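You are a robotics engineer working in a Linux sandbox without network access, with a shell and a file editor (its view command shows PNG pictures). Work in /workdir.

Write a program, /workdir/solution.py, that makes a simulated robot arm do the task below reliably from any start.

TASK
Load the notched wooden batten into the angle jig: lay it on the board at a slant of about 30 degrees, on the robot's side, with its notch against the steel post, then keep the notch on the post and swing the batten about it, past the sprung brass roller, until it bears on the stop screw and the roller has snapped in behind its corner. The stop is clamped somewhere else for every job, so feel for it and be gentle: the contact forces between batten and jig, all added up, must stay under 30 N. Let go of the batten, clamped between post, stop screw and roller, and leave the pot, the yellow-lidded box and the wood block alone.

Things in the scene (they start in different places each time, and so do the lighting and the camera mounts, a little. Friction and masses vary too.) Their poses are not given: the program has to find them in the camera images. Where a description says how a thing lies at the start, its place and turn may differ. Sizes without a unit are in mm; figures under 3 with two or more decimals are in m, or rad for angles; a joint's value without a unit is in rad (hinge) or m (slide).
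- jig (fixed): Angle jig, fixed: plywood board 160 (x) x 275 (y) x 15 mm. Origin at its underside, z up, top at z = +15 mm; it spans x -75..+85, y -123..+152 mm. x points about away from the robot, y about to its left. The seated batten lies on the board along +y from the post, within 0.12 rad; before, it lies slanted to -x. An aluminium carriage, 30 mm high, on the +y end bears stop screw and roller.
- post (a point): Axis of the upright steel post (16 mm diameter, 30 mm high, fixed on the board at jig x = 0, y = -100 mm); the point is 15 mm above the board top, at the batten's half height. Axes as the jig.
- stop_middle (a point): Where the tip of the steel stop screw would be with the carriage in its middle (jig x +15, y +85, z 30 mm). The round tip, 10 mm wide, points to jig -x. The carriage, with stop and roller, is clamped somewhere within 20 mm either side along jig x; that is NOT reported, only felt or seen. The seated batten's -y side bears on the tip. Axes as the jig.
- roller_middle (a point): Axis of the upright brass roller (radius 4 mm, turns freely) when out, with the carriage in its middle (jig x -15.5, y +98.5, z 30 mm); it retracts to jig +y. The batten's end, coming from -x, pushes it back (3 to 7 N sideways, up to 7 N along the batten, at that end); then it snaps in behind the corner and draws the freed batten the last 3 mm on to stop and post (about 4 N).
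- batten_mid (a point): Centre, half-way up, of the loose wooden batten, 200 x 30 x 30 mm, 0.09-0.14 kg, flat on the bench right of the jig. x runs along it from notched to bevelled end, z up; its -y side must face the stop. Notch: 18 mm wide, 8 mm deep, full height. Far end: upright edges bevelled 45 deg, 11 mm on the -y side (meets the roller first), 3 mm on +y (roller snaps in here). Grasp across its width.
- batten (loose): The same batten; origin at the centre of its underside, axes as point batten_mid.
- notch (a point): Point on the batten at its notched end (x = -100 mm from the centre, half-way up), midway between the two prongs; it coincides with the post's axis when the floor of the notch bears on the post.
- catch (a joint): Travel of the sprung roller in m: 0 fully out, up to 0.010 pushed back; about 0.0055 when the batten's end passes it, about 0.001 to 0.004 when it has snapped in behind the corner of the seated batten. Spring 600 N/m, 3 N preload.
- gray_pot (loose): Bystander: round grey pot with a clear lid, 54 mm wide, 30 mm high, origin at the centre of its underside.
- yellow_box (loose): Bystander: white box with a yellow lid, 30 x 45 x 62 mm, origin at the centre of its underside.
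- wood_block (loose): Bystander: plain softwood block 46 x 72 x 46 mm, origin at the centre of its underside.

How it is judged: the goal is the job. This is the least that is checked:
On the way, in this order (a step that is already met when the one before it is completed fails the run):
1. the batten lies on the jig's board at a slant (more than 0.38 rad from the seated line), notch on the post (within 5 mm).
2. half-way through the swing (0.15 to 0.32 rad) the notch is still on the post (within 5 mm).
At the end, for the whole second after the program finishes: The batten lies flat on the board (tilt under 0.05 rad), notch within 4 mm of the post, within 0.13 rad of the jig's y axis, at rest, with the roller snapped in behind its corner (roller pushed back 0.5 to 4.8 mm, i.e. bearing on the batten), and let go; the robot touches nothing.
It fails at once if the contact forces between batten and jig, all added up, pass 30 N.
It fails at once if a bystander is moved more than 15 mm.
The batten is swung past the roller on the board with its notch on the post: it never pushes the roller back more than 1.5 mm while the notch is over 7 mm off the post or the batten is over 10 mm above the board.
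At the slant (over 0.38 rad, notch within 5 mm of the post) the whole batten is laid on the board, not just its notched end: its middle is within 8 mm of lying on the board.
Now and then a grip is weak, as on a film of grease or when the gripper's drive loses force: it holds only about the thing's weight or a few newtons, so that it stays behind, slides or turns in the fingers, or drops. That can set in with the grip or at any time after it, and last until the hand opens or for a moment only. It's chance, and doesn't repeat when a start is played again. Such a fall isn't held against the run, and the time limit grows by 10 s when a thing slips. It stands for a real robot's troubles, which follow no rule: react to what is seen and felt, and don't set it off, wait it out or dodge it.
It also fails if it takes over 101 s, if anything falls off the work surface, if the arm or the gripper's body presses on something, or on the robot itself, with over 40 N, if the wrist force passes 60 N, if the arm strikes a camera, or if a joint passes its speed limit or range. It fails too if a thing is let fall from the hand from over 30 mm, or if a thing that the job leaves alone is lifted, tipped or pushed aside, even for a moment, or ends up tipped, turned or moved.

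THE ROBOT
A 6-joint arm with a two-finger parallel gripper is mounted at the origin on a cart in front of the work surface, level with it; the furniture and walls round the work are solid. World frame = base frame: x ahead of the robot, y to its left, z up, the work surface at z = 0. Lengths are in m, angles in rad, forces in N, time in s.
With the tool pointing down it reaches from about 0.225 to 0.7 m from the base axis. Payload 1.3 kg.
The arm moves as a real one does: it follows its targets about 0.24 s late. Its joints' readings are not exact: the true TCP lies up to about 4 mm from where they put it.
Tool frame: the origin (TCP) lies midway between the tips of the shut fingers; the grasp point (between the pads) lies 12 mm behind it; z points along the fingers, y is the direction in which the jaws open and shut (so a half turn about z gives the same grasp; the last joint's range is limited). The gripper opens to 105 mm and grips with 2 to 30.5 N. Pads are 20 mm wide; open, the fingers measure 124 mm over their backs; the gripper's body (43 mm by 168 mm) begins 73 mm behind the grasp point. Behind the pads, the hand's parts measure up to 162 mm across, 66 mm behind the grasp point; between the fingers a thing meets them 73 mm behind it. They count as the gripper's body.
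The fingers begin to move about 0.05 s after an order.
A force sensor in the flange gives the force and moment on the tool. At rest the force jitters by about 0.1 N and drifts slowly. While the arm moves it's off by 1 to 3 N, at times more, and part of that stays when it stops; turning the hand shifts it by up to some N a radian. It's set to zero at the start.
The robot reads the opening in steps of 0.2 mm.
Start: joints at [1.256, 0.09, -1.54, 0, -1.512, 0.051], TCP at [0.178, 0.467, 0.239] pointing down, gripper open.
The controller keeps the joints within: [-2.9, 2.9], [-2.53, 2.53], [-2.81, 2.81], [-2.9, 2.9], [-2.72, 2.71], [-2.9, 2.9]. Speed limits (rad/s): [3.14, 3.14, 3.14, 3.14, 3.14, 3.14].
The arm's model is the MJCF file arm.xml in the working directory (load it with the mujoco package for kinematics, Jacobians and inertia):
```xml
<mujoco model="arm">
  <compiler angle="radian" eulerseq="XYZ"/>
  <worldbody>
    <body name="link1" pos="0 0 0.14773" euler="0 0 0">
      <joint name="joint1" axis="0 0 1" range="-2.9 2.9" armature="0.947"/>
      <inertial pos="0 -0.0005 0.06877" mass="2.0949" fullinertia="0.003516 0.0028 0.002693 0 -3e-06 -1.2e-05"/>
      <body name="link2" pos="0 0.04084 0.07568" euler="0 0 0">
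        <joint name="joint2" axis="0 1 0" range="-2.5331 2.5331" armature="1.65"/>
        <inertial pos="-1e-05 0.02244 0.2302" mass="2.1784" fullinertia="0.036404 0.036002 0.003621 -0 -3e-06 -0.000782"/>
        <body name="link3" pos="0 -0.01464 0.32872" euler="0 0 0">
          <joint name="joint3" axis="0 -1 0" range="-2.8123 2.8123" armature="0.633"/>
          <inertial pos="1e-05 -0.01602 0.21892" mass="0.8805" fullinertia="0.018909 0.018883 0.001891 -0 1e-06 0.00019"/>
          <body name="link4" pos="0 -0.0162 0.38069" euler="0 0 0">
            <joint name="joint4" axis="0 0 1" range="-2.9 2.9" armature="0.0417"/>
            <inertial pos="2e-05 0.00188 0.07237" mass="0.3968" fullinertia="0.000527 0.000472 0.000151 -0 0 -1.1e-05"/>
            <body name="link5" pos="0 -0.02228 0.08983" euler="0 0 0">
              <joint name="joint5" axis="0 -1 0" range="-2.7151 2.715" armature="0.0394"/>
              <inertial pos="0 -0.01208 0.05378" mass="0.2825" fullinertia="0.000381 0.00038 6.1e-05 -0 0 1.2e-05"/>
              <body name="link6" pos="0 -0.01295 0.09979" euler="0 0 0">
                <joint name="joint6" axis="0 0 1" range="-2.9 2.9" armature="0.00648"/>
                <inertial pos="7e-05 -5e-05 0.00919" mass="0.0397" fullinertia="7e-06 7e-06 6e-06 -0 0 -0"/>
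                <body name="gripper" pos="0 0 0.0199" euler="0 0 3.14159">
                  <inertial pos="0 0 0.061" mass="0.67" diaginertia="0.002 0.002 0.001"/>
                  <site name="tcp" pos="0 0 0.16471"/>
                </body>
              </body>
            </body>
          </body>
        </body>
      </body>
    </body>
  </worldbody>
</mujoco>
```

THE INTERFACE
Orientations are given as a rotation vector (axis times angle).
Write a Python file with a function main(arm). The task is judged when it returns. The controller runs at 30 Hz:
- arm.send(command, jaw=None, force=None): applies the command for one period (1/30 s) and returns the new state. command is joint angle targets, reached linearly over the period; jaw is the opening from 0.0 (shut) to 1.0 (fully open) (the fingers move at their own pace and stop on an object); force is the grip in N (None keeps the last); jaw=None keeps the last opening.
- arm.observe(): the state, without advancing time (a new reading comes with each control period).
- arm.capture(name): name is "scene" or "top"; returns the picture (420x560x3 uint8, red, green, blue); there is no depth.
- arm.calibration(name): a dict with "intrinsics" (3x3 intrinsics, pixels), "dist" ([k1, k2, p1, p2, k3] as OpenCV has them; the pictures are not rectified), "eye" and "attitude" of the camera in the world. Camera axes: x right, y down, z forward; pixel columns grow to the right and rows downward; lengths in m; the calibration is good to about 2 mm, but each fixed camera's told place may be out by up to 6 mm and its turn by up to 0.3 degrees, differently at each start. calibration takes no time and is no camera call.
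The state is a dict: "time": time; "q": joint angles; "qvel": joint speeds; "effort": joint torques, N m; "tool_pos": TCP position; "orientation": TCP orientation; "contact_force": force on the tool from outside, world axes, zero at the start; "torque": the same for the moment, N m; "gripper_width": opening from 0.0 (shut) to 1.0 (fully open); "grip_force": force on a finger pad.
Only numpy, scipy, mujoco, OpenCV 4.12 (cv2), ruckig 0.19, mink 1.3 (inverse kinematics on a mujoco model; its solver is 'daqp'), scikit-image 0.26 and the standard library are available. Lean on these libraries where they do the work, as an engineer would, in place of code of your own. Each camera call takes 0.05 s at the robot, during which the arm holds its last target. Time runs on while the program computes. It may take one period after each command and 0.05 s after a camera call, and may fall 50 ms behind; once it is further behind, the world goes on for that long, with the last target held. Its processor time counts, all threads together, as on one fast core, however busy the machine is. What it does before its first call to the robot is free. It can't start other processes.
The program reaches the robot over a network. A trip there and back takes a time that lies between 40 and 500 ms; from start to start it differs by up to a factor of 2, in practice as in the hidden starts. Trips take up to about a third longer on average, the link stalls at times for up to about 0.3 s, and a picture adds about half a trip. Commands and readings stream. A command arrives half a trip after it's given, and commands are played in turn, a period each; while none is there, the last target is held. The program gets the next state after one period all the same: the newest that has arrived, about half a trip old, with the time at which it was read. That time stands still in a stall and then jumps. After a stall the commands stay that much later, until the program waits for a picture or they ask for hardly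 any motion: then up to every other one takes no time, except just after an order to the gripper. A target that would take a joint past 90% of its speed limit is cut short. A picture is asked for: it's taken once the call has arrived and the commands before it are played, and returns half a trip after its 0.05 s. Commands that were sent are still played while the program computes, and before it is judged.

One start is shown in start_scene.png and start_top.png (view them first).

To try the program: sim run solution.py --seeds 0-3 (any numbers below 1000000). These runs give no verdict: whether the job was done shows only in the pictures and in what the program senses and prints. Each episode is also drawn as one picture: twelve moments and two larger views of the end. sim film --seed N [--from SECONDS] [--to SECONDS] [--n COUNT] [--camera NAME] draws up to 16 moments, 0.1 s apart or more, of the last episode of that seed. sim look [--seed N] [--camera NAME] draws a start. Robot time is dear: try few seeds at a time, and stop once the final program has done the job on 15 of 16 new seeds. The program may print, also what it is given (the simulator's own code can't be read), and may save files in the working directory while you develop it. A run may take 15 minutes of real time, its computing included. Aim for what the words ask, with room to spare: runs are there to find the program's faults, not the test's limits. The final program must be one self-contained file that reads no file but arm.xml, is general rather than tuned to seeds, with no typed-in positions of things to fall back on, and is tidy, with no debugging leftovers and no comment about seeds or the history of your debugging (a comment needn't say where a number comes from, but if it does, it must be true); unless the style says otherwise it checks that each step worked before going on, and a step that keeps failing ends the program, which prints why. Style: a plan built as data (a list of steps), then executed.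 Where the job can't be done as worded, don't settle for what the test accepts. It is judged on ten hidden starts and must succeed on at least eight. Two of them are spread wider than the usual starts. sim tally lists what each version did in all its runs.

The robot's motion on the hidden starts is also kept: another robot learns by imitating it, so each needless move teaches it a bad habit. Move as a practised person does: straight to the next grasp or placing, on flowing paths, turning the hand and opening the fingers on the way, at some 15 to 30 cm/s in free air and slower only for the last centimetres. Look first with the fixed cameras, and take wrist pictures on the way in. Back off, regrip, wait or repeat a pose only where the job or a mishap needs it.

View /workdir/start_scene.png

View /workdir/start_top.png

```bash
cd /workdir; ls -la; cat arm.xml | head -5; sim --help; sim run --help; sim look --help; sim film --help; nproc
```

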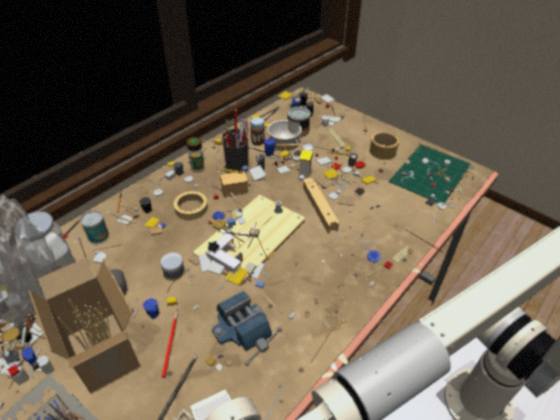

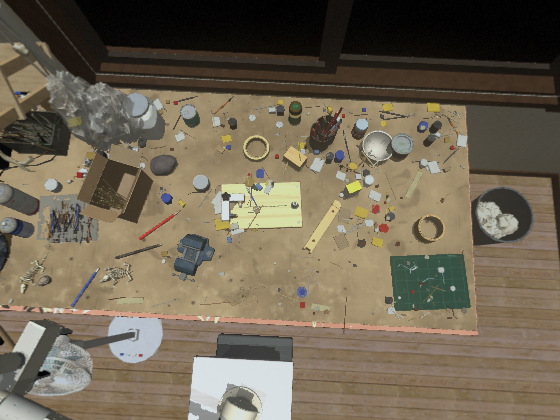

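```text
total 744
drwxr-xr-x  3 agent agent   4096 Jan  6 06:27 .
drwxr-xr-x 23 root  root    4096 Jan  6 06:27 ..
-rw-r--r--  1 agent agent   2062 Jan  1  1970 arm.xml
drwxr-xr-x  2 agent agent   4096 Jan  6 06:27 pics
-rw-r--r--  1 agent agent 389931 Jan  1  1970 start_scene.png
-rw-r--r--  1 agent agent 348886 Jan  1  1970 start_top.png
<mujoco model="arm">
  <compiler angle="radian" eulerseq="XYZ"/>
  <worldbody>
    <body name="link1" pos="0 0 0.14773" euler="0 0 0">
      <joint name="joint1" axis="0 0 1" range="-2.9 2.9" armature="0.947"/>
usage: sim [-h] {run,look,film,tally} ...

positional arguments:
  {run,look,film,tally}

options:
  -h, --help            show this help message and exit
usage: sim run [-h] [--seeds SEEDS] [--film] program

positional arguments:
  program

options:
  -h, --help     show this help message and exit
  --seeds SEEDS
  --film
usage: sim look [-h] [--seed SEED] [--camera CAMERA]

options:
  -h, --help       show this help message and exit
  --seed SEED
  --camera CAMERA
usage: sim film [-h] [--seed SEED] [--from START] [--to STOP] [--n N]
                [--camera CAMERA]

options:
  -h, --help       show this help message and exit
  --seed SEED
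  --from START
  --to STOP
  --n N
  --camera CAMERA
4
```

```bash
cd /workdir; ls pics; python -c "
import cv2
a=cv2.imread('start_top.png')[140:280,190:380];b=cv2.imread('start_scene.png')[160:300,175:365]
import numpy as np
cv2.imwrite('z.png',np.vstack([cv2.resize(x,None,fx=6,fy=6,interpolation=cv2.INTER_CUBIC) for x in (a,b)]))"; sim look --seed 1; sim look --seed 2 --camera top; ls pics
```

View /workdir/z.png

```text
picture: /workdir/pics/look_1.png
picture: /workdir/pics/look_2.png
look_1.png
look_2.png
```

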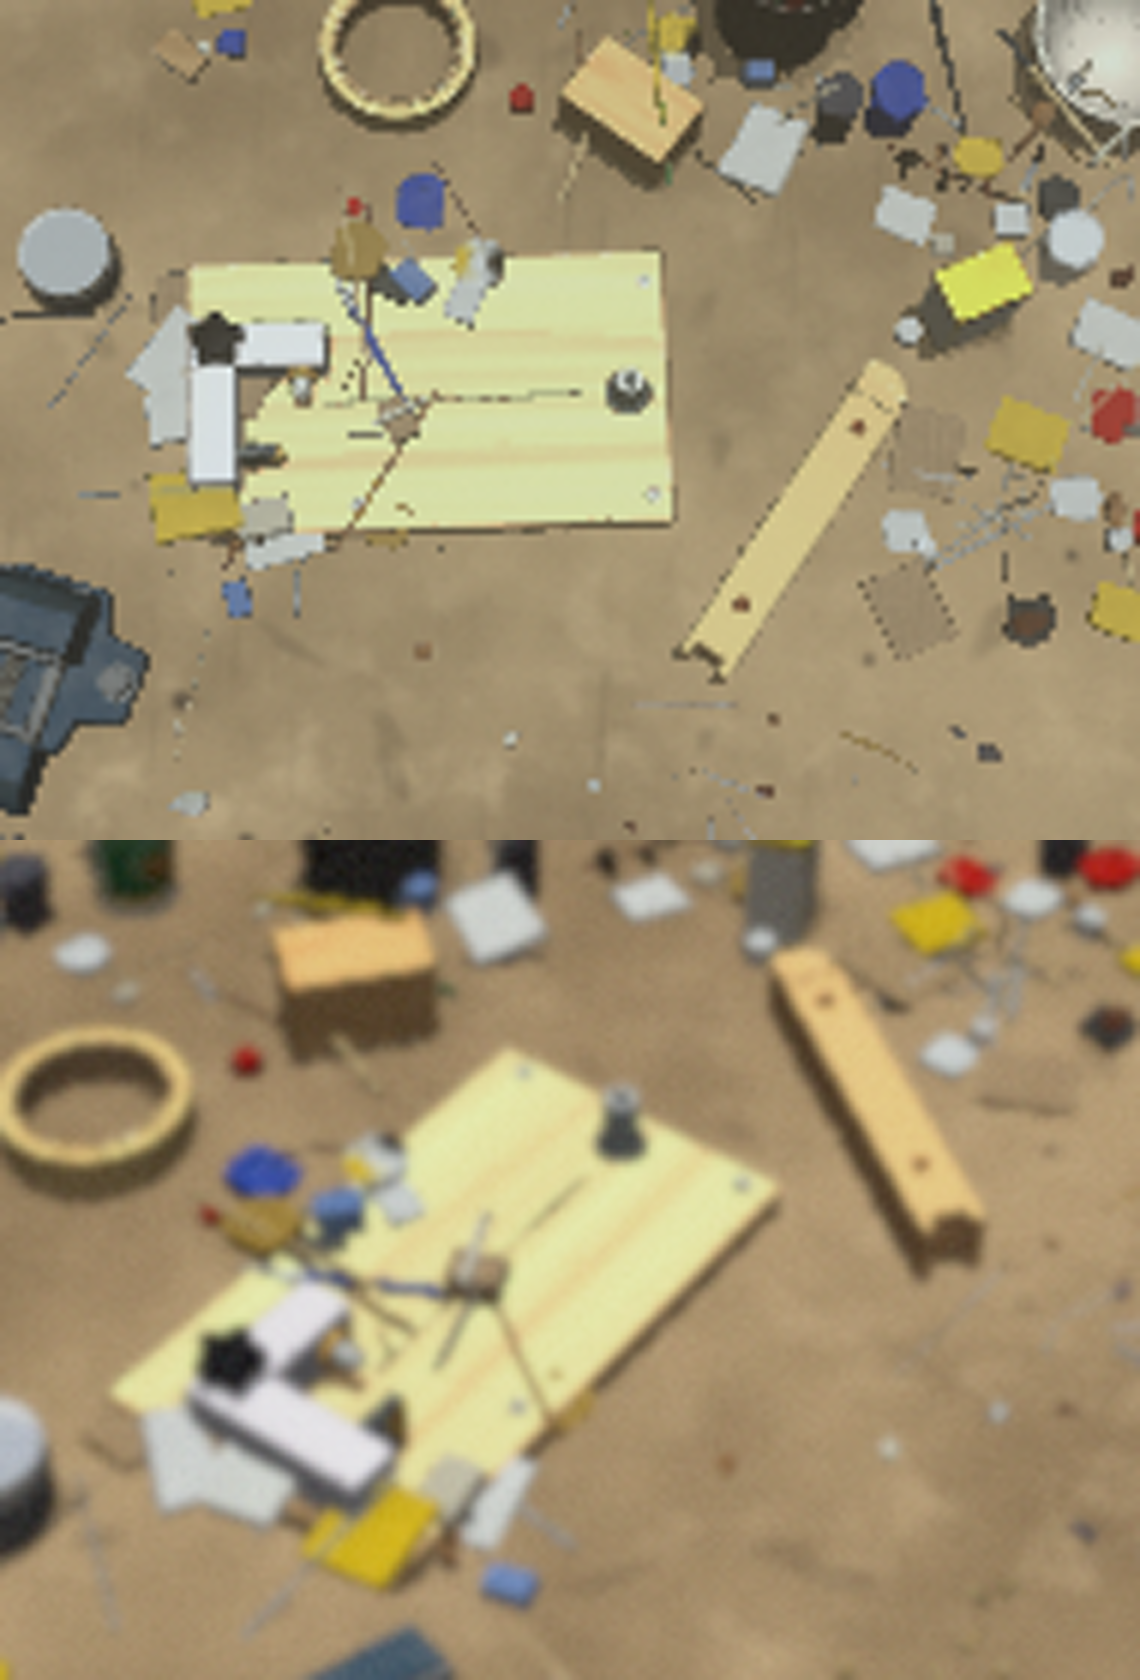

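```bash
cd /workdir; mkdir -p data; cat > grab.py <<'E'
import numpy as np, pickle, time, os
def main(arm):
    d={'state':arm.observe()}
    print(d['state'])
    for n in ('top','scene'):
        d[n]=[arm.capture(n) for _ in range(2)]; d[n+'_cal']=arm.calibration(n)
        print(d[n+'_cal'], arm.observe()['time'])
    k=len(os.listdir('data'))
    pickle.dump(d,open(f'data/g_{time.time():.3f}.pkl','wb'))
E
time sim run grab.py --seeds 0-1; ls data pics
```

View /workdir/pics/look_1.png

```text
seed 0: ran (1.99 s)
  peaks (forces smoothed over 0.04 s; joint_speed as a share of its limit): {'wrist_N': 0.03, 'joint_speed': 0.0}
  printed:
    {'time': 0.0, 'q': array([ 1.25649791e+00,  9.09442486e-02, -1.54187918e+00,  1.17199597e-04,
           -1.51149873e+00,  5.04944149e-02]), 'qvel': array([ 0.00138863, -0.00102741, -0.00292845, -0.001507  , -0.00291932,
           -0.00018251]), 'effort': array([ 5.87691429e-03, -9.23289618e+00,  8.24349278e+00, -3.39965856e-01,
           -4.43272706e-03,  2.88164786e-03]), 'tool_pos': array([0.17813292, 0.46647388, 0.2372022 ]), 'orientation': array([ 2.58624633,  1.78075305, -0.00351407]), 'contact_force': array([0., 0., 0.]), 'torque': array([-4.53478238e-05, -6.38058368e-04,  3.85968142e-04]), 'grip_force': 0.0, 'gripper_width': 0.9994288977727013}
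    {'intrinsics': array([[393.69319709,   0.        , 280.4730119 ],
           [  0.        , 393.69319709, 213.4592724 ],
           [  0.        ,   0.        ,   1.        ]]), 'dist': array([0.00349268, 0.        , 0.        , 0.        , 0.        ]), 'eye': array([ 0.33739358, -0.07186693,  1.33464104]), 'attitude': array([-2.1020568 ,  2.11045609, -0.23341473])} 0.2667
    {'intrinsics': array([[455.8257679 ,   0.        , 282.58307634],
           [  0.        , 455.8257679 , 211.33360434],
           [  0.        ,   0.        ,   1.        ]]), 'dist': array([-0.08104599,  0.        ,  0.        ,  0.        ,  0.        ]), 'eye': array([0.04029032, 0.54954606, 0.86359331]), 'attitude': array([-0.87529479,  2.50912252, -1.06217321])} 0.6583
seed 1: ran (2.23 s)
  peaks (forces smoothed over 0.04 s; joint_speed as a share of its limit): {'wrist_N': 0.03, 'joint_speed': 0.0}
  printed:
    {'time': 0.0, 'q': array([ 1.25650044e+00,  9.09465676e-02, -1.54188271e+00,  1.14680791e-04,
           -1.51149801e+00,  5.05011081e-02]), 'qvel': array([-0.00081317,  0.00052471, -0.00245884, -0.00031437,  0.00320761,
            0.00259565]), 'effort': array([ 7.44237782e-03, -9.24236253e+00,  8.24706572e+00, -3.38893781e-01,
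            3.54452668e-03,  6.71660536e-03]), 'tool_pos': array([0.17813215, 0.46647329, 0.23719948]), 'orientation': array([ 2.58624567,  1.78074496, -0.00351805]), 'contact_force': array([0., 0., 0.]), 'torque': array([0.00739546, 0.00493002, 0.00278669]), 'grip_force': 0.0, 'gripper_width': 0.9994288977727013}
    {'intrinsics': array([[393.69319709,   0.        , 280.4730119 ],
           [  0.        , 393.69319709, 213.4592724 ],
           [  0.        ,   0.        ,   1.        ]]), 'dist': array([0.00349268, 0.        , 0.        , 0.        , 0.        ]), 'eye': array([ 0.33716981, -0.08255753,  1.33015729]), 'attitude': array([-2.10136917,  2.14095742, -0.21249579])} 0.3833
    {'intrinsics': array([[455.8257679 ,   0.        , 282.58307634],
           [  0.        , 455.8257679 , 211.33360434],
           [  0.        ,   0.        ,   1.        ]]), 'dist': array([-0.08104599,  0.        ,  0.        ,  0.        ,  0.        ]), 'eye': array([0.05646142, 0.5679309 , 0.86626245]), 'attitude': array([-0.94326218,  2.47908827, -1.05878916])} 0.8667
2 run
data:
g_1799216900.881.pkl
g_1799216901.420.pkl

pics:
look_1.png
look_2.png

real	0m3.649s
user	0m0.024s
sys	0m0.004s
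```

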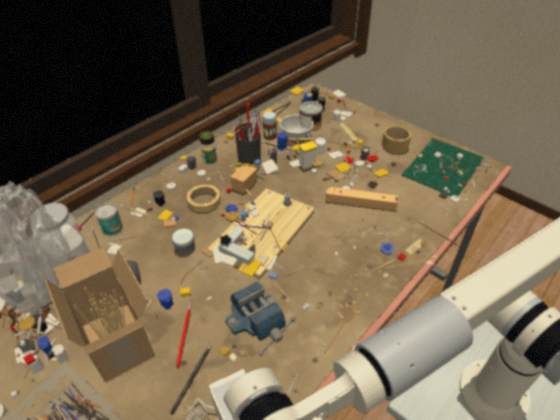

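```bash
cd /workdir; sed -i '/print/d' grab.py; sed -i 's/range(2)/range(1)/' grab.py; sim run grab.py --seeds 2-23 | grep -c ran; cat > viz.py <<'E'
import numpy as np, pickle, glob, cv2
from scipy.spatial.transform import Rotation as R
def load(): return [pickle.load(open(f,'rb')) for f in sorted(glob.glob('data/g_*.pkl'))]
def proj(cal,P):
    Rm=R.from_rotvec(cal['attitude']).as_matrix()
    c=(P-cal['eye'])@Rm
    xy=c[...,:2]/c[...,2:]
    r2=(xy**2).sum(-1,keepdims=True)
    xy=xy*(1+cal['dist'][0]*r2)
    K=cal['intrinsics']
    return xy*K[0,0]+K[:2,2]
def ortho(img,cal,z,x0=.25,x1=.70,y0=-.45,y1=.25,res=.001):
    X,Y=np.meshgrid(np.arange(x1,x0,-res),np.arange(y1,y0,-res),indexing='ij')
    uv=proj(cal,np.stack([X,Y,X*0+z],-1)).astype(np.float32)
    return cv2.remap(img,uv[...,0],uv[...,1],cv2.INTER_CUBIC)
if __name__=='__main__':
    D=load()
    for k in range(2):
        ims=[ortho(d['top'][0],d['top_cal'],.02,res=.0013) for d in D[12*k:12*k+12]]
        cv2.imwrite(f'm{k}.png',np.vstack([np.hstack(ims[i*3:i*3+3]) for i in range(4)])[...,::-1])
E
python viz.py
```

View /workdir/m0.png

View /workdir/m1.png

```text
22
```

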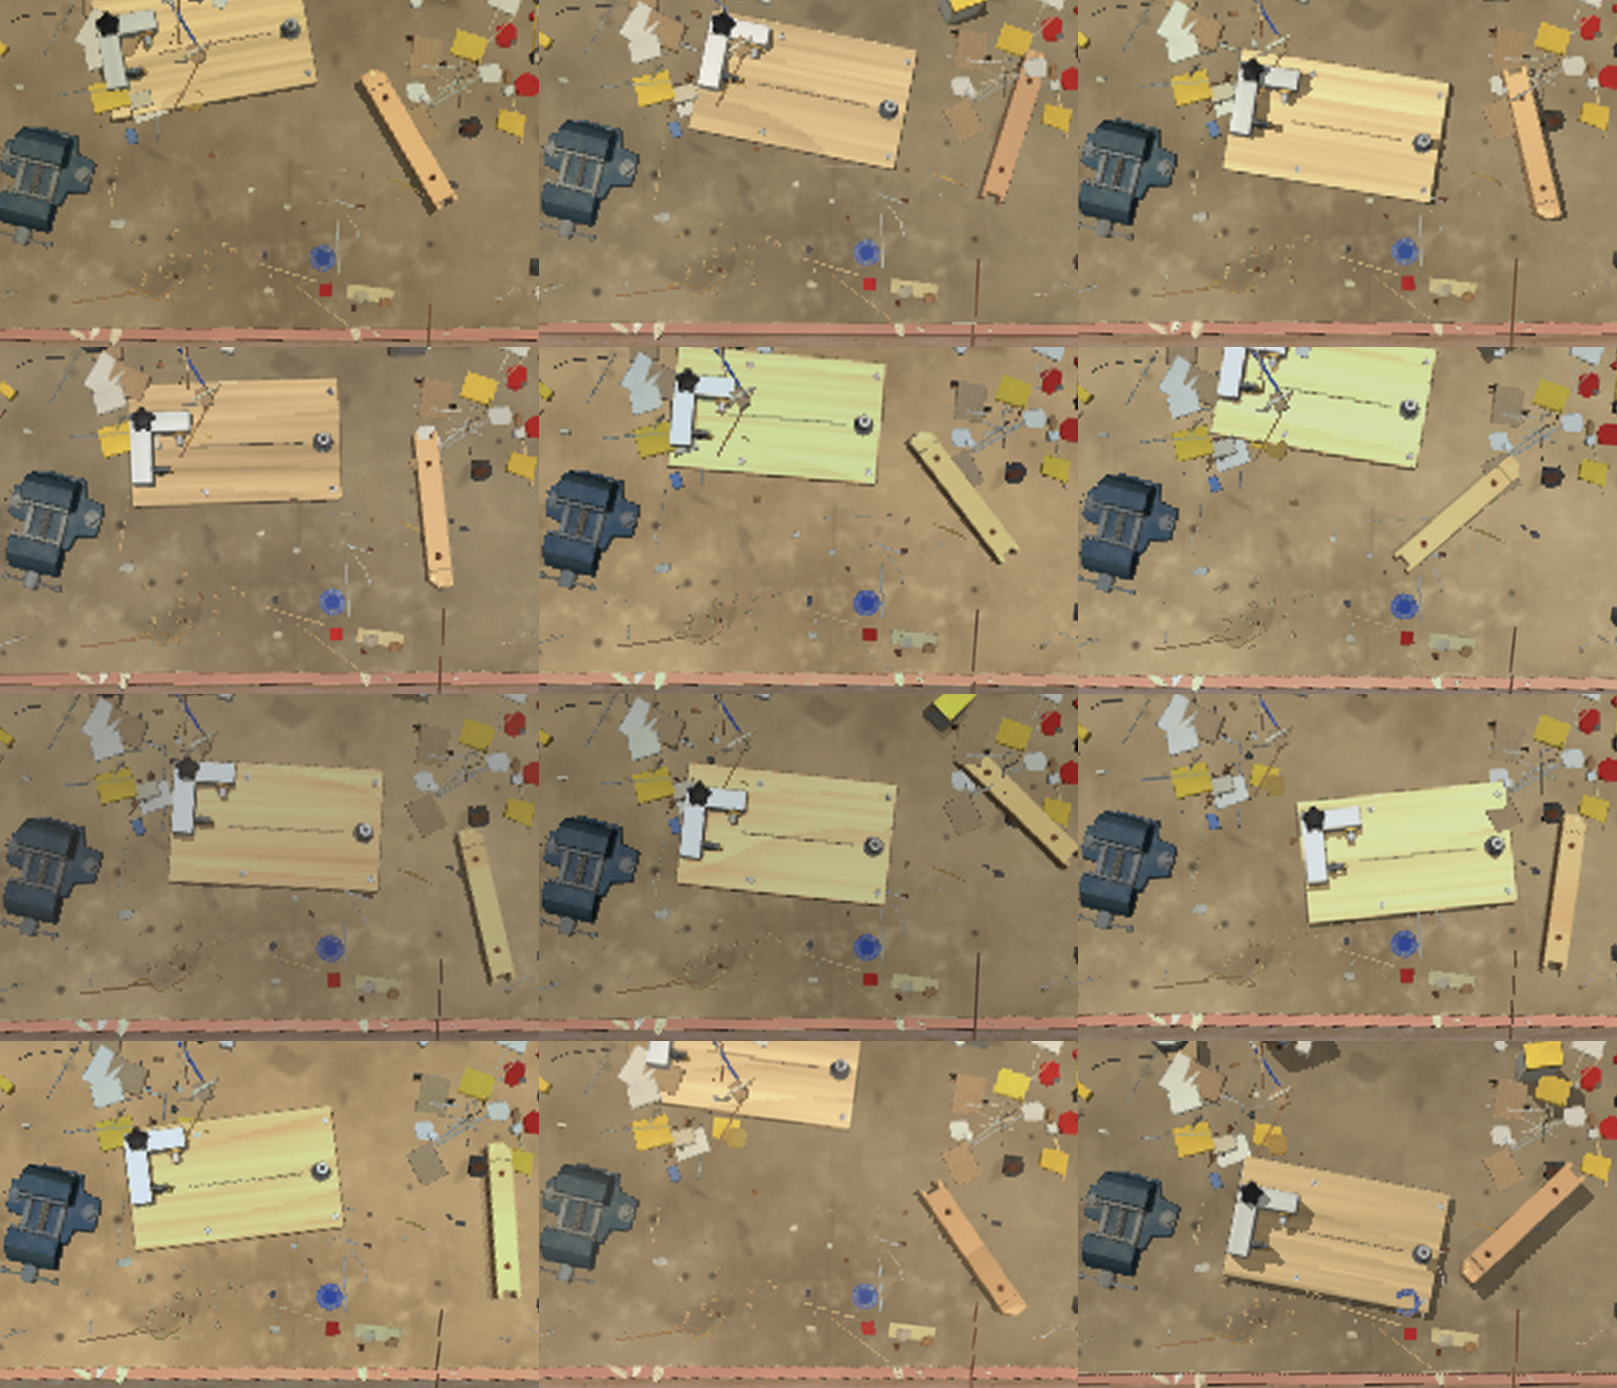

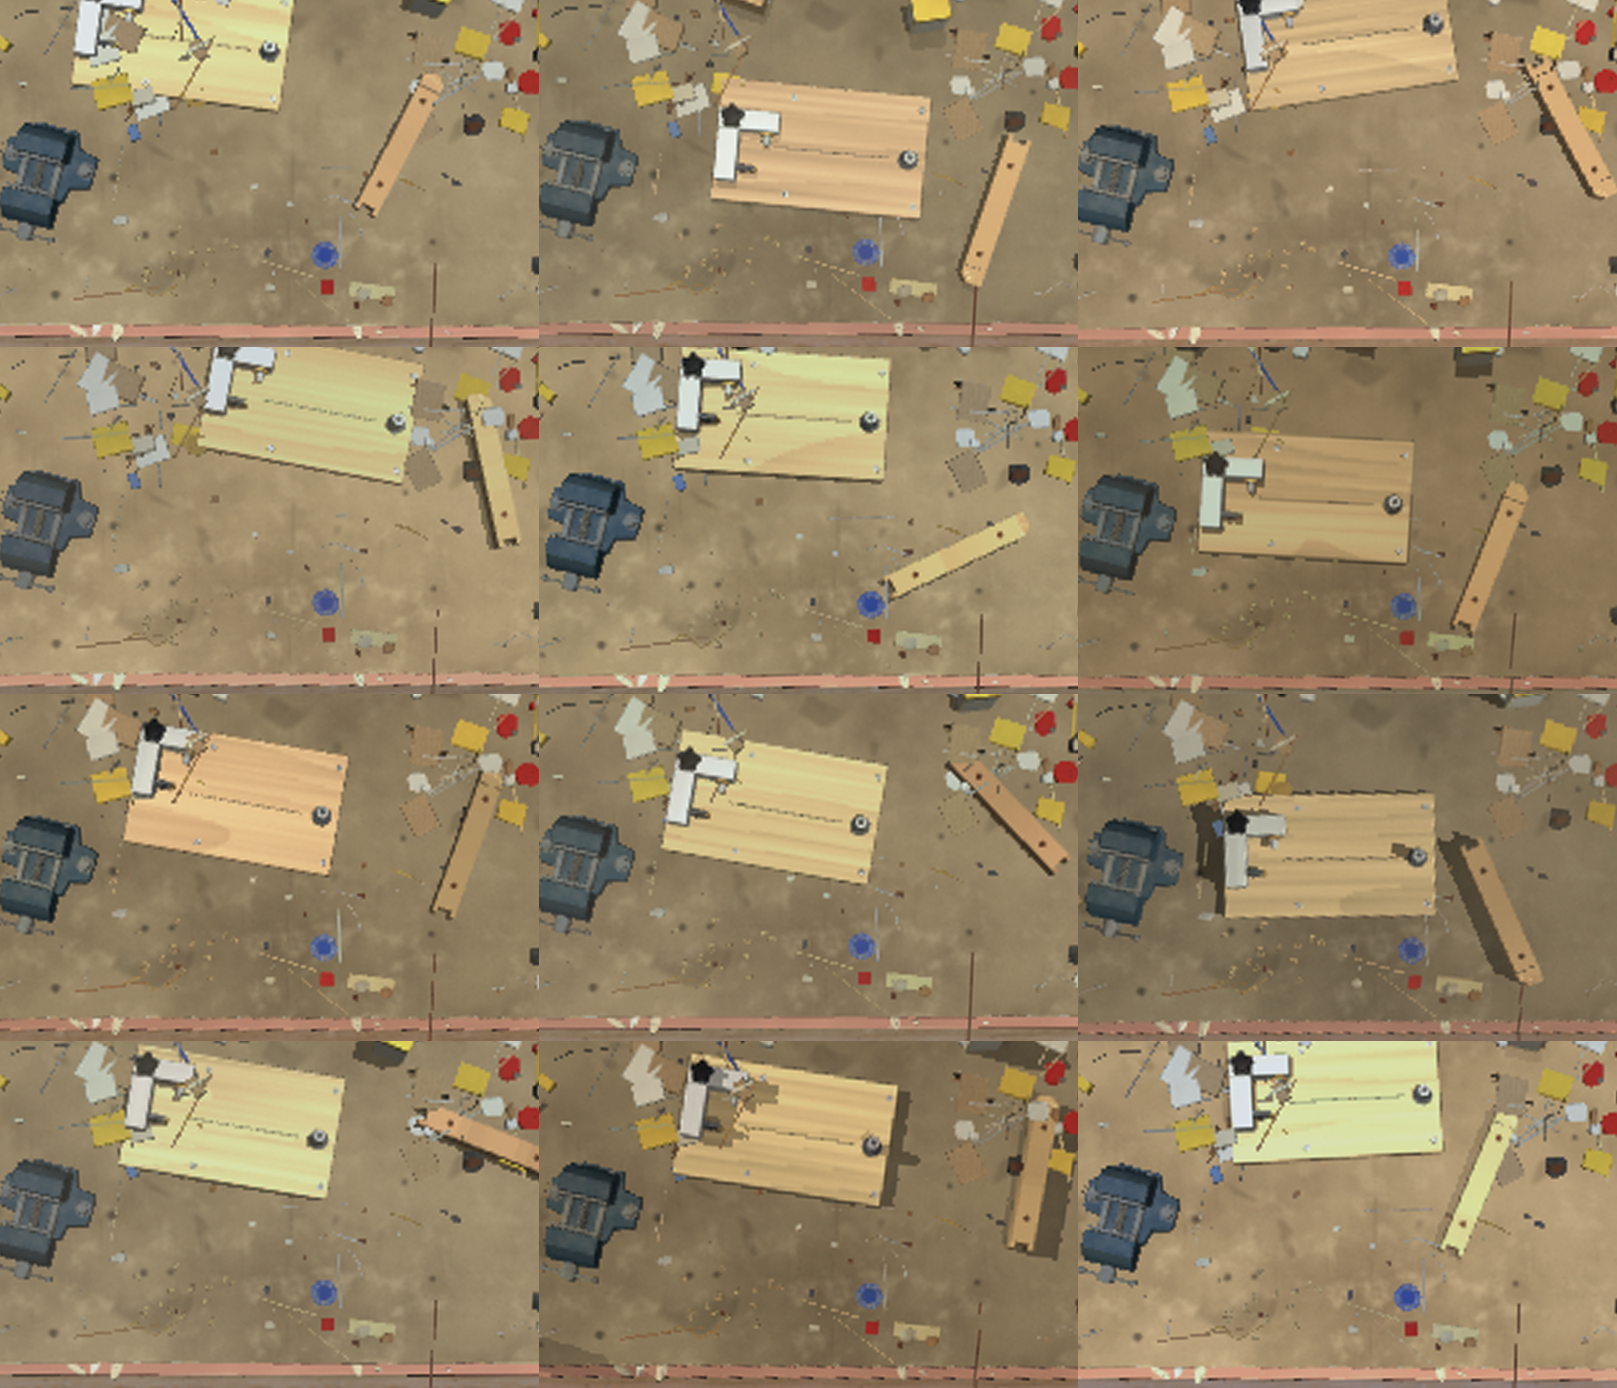

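```bash
cd /workdir; cat > per.py <<'E'
import numpy as np, cv2
from scipy.spatial.transform import Rotation
from scipy.optimize import least_squares
cv2.setNumThreads(1)
def rot2(a):
    c,s=np.cos(a),np.sin(a); return np.array([[c,-s],[s,c]])
def place(pose,pts,z):
    xy=np.asarray(pts,float)@rot2(pose[2]).T+pose[:2]
    return np.concatenate([xy,np.broadcast_to(z,xy.shape[:-1])[...,None]],-1)
class View:
    def __init__(s,img,cal):
        s.img=img.astype(np.float32); s.cal=cal
        s.R=Rotation.from_rotvec(cal['attitude']).as_matrix(); s.eye=np.array(cal['eye'])
    def pixels(s,P):
        c=(P-s.eye)@s.R; xy=c[...,:2]/c[...,2:]; r2=(xy**2).sum(-1,keepdims=True)
        K=s.cal['intrinsics']; k=s.cal['dist']
        return (xy*(1+k[0]*r2+k[1]*r2*r2)*np.diag(K)[:2]+K[:2,2]).astype(np.float32)
    def sample(s,P,interp=cv2.INTER_LINEAR):
        uv=s.pixels(P)
        return cv2.remap(s.img,uv[...,0],uv[...,1],interp,borderMode=cv2.BORDER_REPLICATE)
def grid(xs,ys): return np.stack(np.meshgrid(xs,ys,indexing='ij'),-1)
def wood(c): return np.log(np.maximum(c[...,0]+c[...,1]-c[...,2],0)+30)
def outline_search(view,z,centre,half,L,W,yaws,res=.003,knots=False,n=1):
    r=half+L/2; a=np.arange(-r,r,res); N=len(a)
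    base=wood(view.sample(place(np.r_[centre,0],grid(a,a),z)))
    out=[]
    l,w=int(round(L/res/2)),int(round(W/res/2))
    for yaw in yaws:
        M=cv2.getRotationMatrix2D((r/res,r/res),-np.degrees(yaw),1)
        im=cv2.warpAffine(base,M,(N,N),borderMode=cv2.BORDER_REPLICATE)
        sh=lambda m,i,j: np.roll(m,(-i,-j),(0,1))
        gx=np.clip(sh(im,-1,0)-sh(im,1,0),-.2,.2); gy=np.clip(sh(im,0,-1)-sh(im,0,1),-.2,.2)
        ex=cv2.blur(gx,(2*w-1,1)); ey=cv2.blur(gy,(1,2*l-1))
        e=[sh(ey,0,w),-sh(ey,0,-w),sh(ex,l,0),-sh(ex,-l,0)]
        sc=np.minimum(e[0],e[1])+(e[0]+e[1])/2+(e[2]+e[3])/2*(.4 if knots else 1)
        if knots:
            sc-=cv2.blur(np.abs(gx)+np.abs(gy),(2*w-5,2*l-9))
        i,j=np.unravel_index(sc.argmax(),sc.shape)
        out.append((sc[i,j],np.r_[centre+rot2(yaw)@[a[i],a[j]],yaw]))
    out.sort(key=lambda t:-t[0])
    return out
def rect_edges(L,W,step=.005,m=.006,ends=True):
    P=[];Nn=[]
    for s in (1,-1):
        for x in np.arange(-L/2+m,L/2-m+1e-9,step): P.append((x,s*W/2));Nn.append((0,s))
        if ends:
            for y in np.arange(-W/2+m,W/2-m+1e-9,step): P.append((s*L/2,y));Nn.append((s,0))
    return np.array(P),np.array(Nn,float)
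def fit_edges(view,pose,z,P,Nn,reaches=(.012,.005,.004)):
    pose=np.array(pose)
    for reach in reaches:
        t=np.arange(-reach-.002,reach+.00201,.0005)
        c=view.sample(place(pose,P[:,None]+Nn[:,None]*t[:,None],z),cv2.INTER_CUBIC)
        w=np.exp(wood(c)); g=(w[:,:-8]-w[:,8:])/np.median(w[:,0]); t=t[4:-4]
        k=g.argmax(1); gm=g.max(1); ok=(gm>.06)&(k>0)&(k<len(t)-1)
        wt=np.clip(g-.6*gm[:,None],0,None)*(abs(t-t[k][:,None])<.003)
        d=(wt*t).sum(1)/(wt.sum(1)+1e-9)
        A=np.c_[Nn,Nn[:,1]*P[:,0]-Nn[:,0]*P[:,1]][ok]
        x=least_squares(lambda x:np.r_[A@x-d[ok],.05*x[:2]],np.zeros(3),jac=lambda x:np.r_[A,.05*np.eye(3)[:2]],loss='cauchy',f_scale=reach/5,x_scale=[1,1,10]).x
        pose+=np.r_[rot2(pose[2])@x[:2],x[2]]
    return pose,(abs(A@x-d[ok])<.0015).sum()/len(P)
E
cat > t1.py <<'E'
from per import *; from viz import load; import time,pickle
np.set_printoptions(precision=4,suppress=True,linewidth=200)
D=load(); res=[]
for k,d in enumerate(D):
    V=[View(d[n][0],d[n+'_cal']) for n in('top','scene')]
    t=time.time()
    o=outline_search(V[0],.015,np.array([.55,0]),.25,.275,.16,np.pi/2+np.arange(-.6,.6,.03),res=.004)
    J=[fit_edges(v,o[0][1],.015,*rect_edges(.275,.16),reaches=(.016,.008,.004,.004)) for v in V]
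    t1=time.time()
    B=[outline_search(v,.03,np.array([.5,-.28]),.25,.2,.03,np.arange(0,np.pi,.04),knots=True)[0] for v in V]
    t2=time.time()
    print(k,round(o[0][0],2),J[0][0],round(J[0][1],2),(J[1][0]-J[0][0])*1e3,round(J[1][1],2),'|',round(B[0][0],2),B[0][1],round(B[1][0],2),B[1][1]-B[0][1],round(t1-t,2),round(t2-t1,2))
    res.append((J,B))
pickle.dump(res,open('r1.pkl','wb'))
E
python t1.py
```

```text
0 0.39 [ 0.6485 -0.0126  1.7492] 0.51 [ 4.0968 -2.1732  0.9369] 0.57 | 0.37 [ 0.5245 -0.2776  0.56  ] 0.34 [ 0.0042 -0.0021 -0.04  ] 0.05 0.11
1 0.52 [ 0.5861 -0.0921  1.3717] 0.63 [-12.3432   0.9058  -3.0834] 0.77 | 0.35 [ 0.1465 -0.0539  1.64  ] 0.33 [ 0.0258 -0.1458 -0.36  ] 0.03 0.11
2 0.55 [ 0.5379 -0.0847  1.4055] 0.69 [-10.9522  11.3455  -0.4544] 0.82 | 0.37 [ 0.515  -0.3371  0.24  ] 0.29 [-0.0123  0.0124  0.    ] 0.03 0.1
3 0.47 [ 0.5786 -0.0533  1.6054] 0.52 [2.2902 4.7024 1.9082] 0.76 | 0.39 [ 0.4899 -0.3134  0.12  ] 0.37 [-0.0007  0.006   0.    ] 0.03 0.11
4 0.42 [ 0.6145 -0.0565  1.4734] 0.53 [ 5.4294 -0.4497 17.8196] 0.81 | 0.28 [ 0.504  -0.3025  0.68  ] 0.26 [0.015  0.0005 0.    ] 0.03 0.11
5 0.45 [ 0.645  -0.067   1.3889] 0.49 [ 4.9282 -0.4603 12.9078] 0.7 | 0.37 [ 0.2016 -0.0388  1.56  ] 0.36 [ 0.2888 -0.2086  0.72  ] 0.03 0.11
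6 0.39 [ 0.531  -0.1072  1.5185] 0.59 [5.0929 2.71   5.2274] 0.81 | 0.35 [ 0.4297 -0.3796  0.24  ] 0.32 [0.0058 0.0014 0.    ] 0.03 0.11
7 0.54 [ 0.5194 -0.0706  1.4638] 0.57 [-8.8262  4.1342 -6.8978] 0.89 | 0.31 [0.1399 0.0419 1.64  ] 0.28 [ 0.4081 -0.4089 -0.84  ] 0.03 0.1
8 0.52 [ 0.4961 -0.1769  1.6768] 0.66 [-11.343    4.4997   4.215 ] 0.87 | 0.35 [ 0.4454 -0.3793  3.    ] 0.3 [-0.003   0.0004  0.    ] 0.03 0.1
9 0.37 [ 0.5238 -0.0517  1.6816] 0.53 [6.9495 0.005  4.7477] 0.73 | 0.3 [ 0.4716 -0.4017  0.08  ] 0.26 [ 0.0074 -0.0043 -0.04  ] 0.03 0.1
10 0.47 [ 0.6845 -0.0273  1.4419] 0.54 [ -0.7622   0.071  -15.1506] 0.61 | 0.36 [ 0.4242 -0.3161  0.6   ] 0.27 [0.0025 0.0017 0.    ] 0.03 0.1
11 0.56 [ 0.449  -0.0847  1.3809] 0.55 [3.7268 2.441  2.1749] 0.69 | 0.37 [ 0.4609 -0.3232  2.32  ] 0.3 [ 0.0248 -0.0179  0.    ] 0.03 0.1
12 0.42 [0.6542 0.014  1.4463] 0.58 [-0.265  -5.3781 -7.9716] 0.67 | 0.34 [ 0.5107 -0.2697  2.68  ] 0.29 [0.3655 0.03   0.12  ] 0.03 0.1
13 0.53 [ 0.5094 -0.1154  1.472 ] 0.61 [-7.4952 -2.1865  1.4367] 0.87 | 0.4 [ 0.4292 -0.3419  2.8   ] 0.41 [-0.0133 -0.0016  0.    ] 0.03 0.1
14 0.4 [ 0.657  -0.0973  1.7167] 0.51 [ 1.7501  0.1093 -1.1166] 0.66 | 0.28 [ 0.5269 -0.3914  0.52  ] 0.31 [-0.3572  0.1831  0.76  ] 0.03 0.11
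15 0.47 [ 0.6261 -0.1536  1.3788] 0.48 [-6.6961  1.0073 -0.3717] 0.57 | 0.22 [ 0.5505 -0.3881  0.2   ] 0.25 [0.3137 0.1484 2.56  ] 0.03 0.1
16 0.46 [ 0.6158 -0.0651  1.5075] 0.67 [-1.5254 -7.5228 -3.801 ] 0.57 | 0.36 [ 0.4309 -0.2973  2.    ] 0.39 [0.0007 0.0201 0.    ] 0.03 0.1
17 0.49 [ 0.5083 -0.0445  1.5093] 0.49 [8.5215 1.2417 8.8146] 0.86 | 0.37 [ 0.4307 -0.2888  2.76  ] 0.4 [-0.2559  0.0978 -1.48  ] 0.03 0.1
18 0.47 [ 0.5672 -0.0545  1.4008] 0.49 [-5.6387 -3.7003 -1.0488] 0.78 | 0.36 [0.1397 0.0449 1.64  ] 0.27 [ 0.7281 -0.2816  1.16  ] 0.03 0.11
19 0.53 [ 0.5552 -0.0542  1.3971] 0.54 [-8.3222 -3.8355  1.4772] 0.81 | 0.35 [0.1399 0.0419 1.64  ] 0.27 [ 0.7261 -0.2747  1.16  ] 0.03 0.1
20 0.54 [ 0.4913 -0.0767  1.5818] 0.79 [ 0.1879  0.3912 -2.4044] 0.77 | 0.37 [ 0.4118 -0.2999  0.4   ] 0.3 [ 0.0012 -0.0028  0.    ] 0.03 0.11
21 0.51 [ 0.5969 -0.0507  1.4035] 0.8 [-2.734  -7.3364  2.6658] 0.61 | 0.37 [ 0.5679 -0.3922  1.2   ] 0.3 [ 0.0006 -0.0067  0.    ] 0.03 0.11
22 0.54 [ 0.5867 -0.0696  1.4107] 0.72 [-5.6351  6.0653  3.885 ] 0.74 | 0.33 [ 0.5306 -0.3903  2.96  ] 0.24 [-0.3579  0.2058 -1.52  ] 0.03 0.11
23 0.52 [ 0.63   -0.0832  1.6265] 0.66 [-10.628    9.4578   1.8067] 0.66 | 0.35 [ 0.521  -0.2733  2.76  ] 0.33 [-0.0117  0.0112  0.    ] 0.03 0.11
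```

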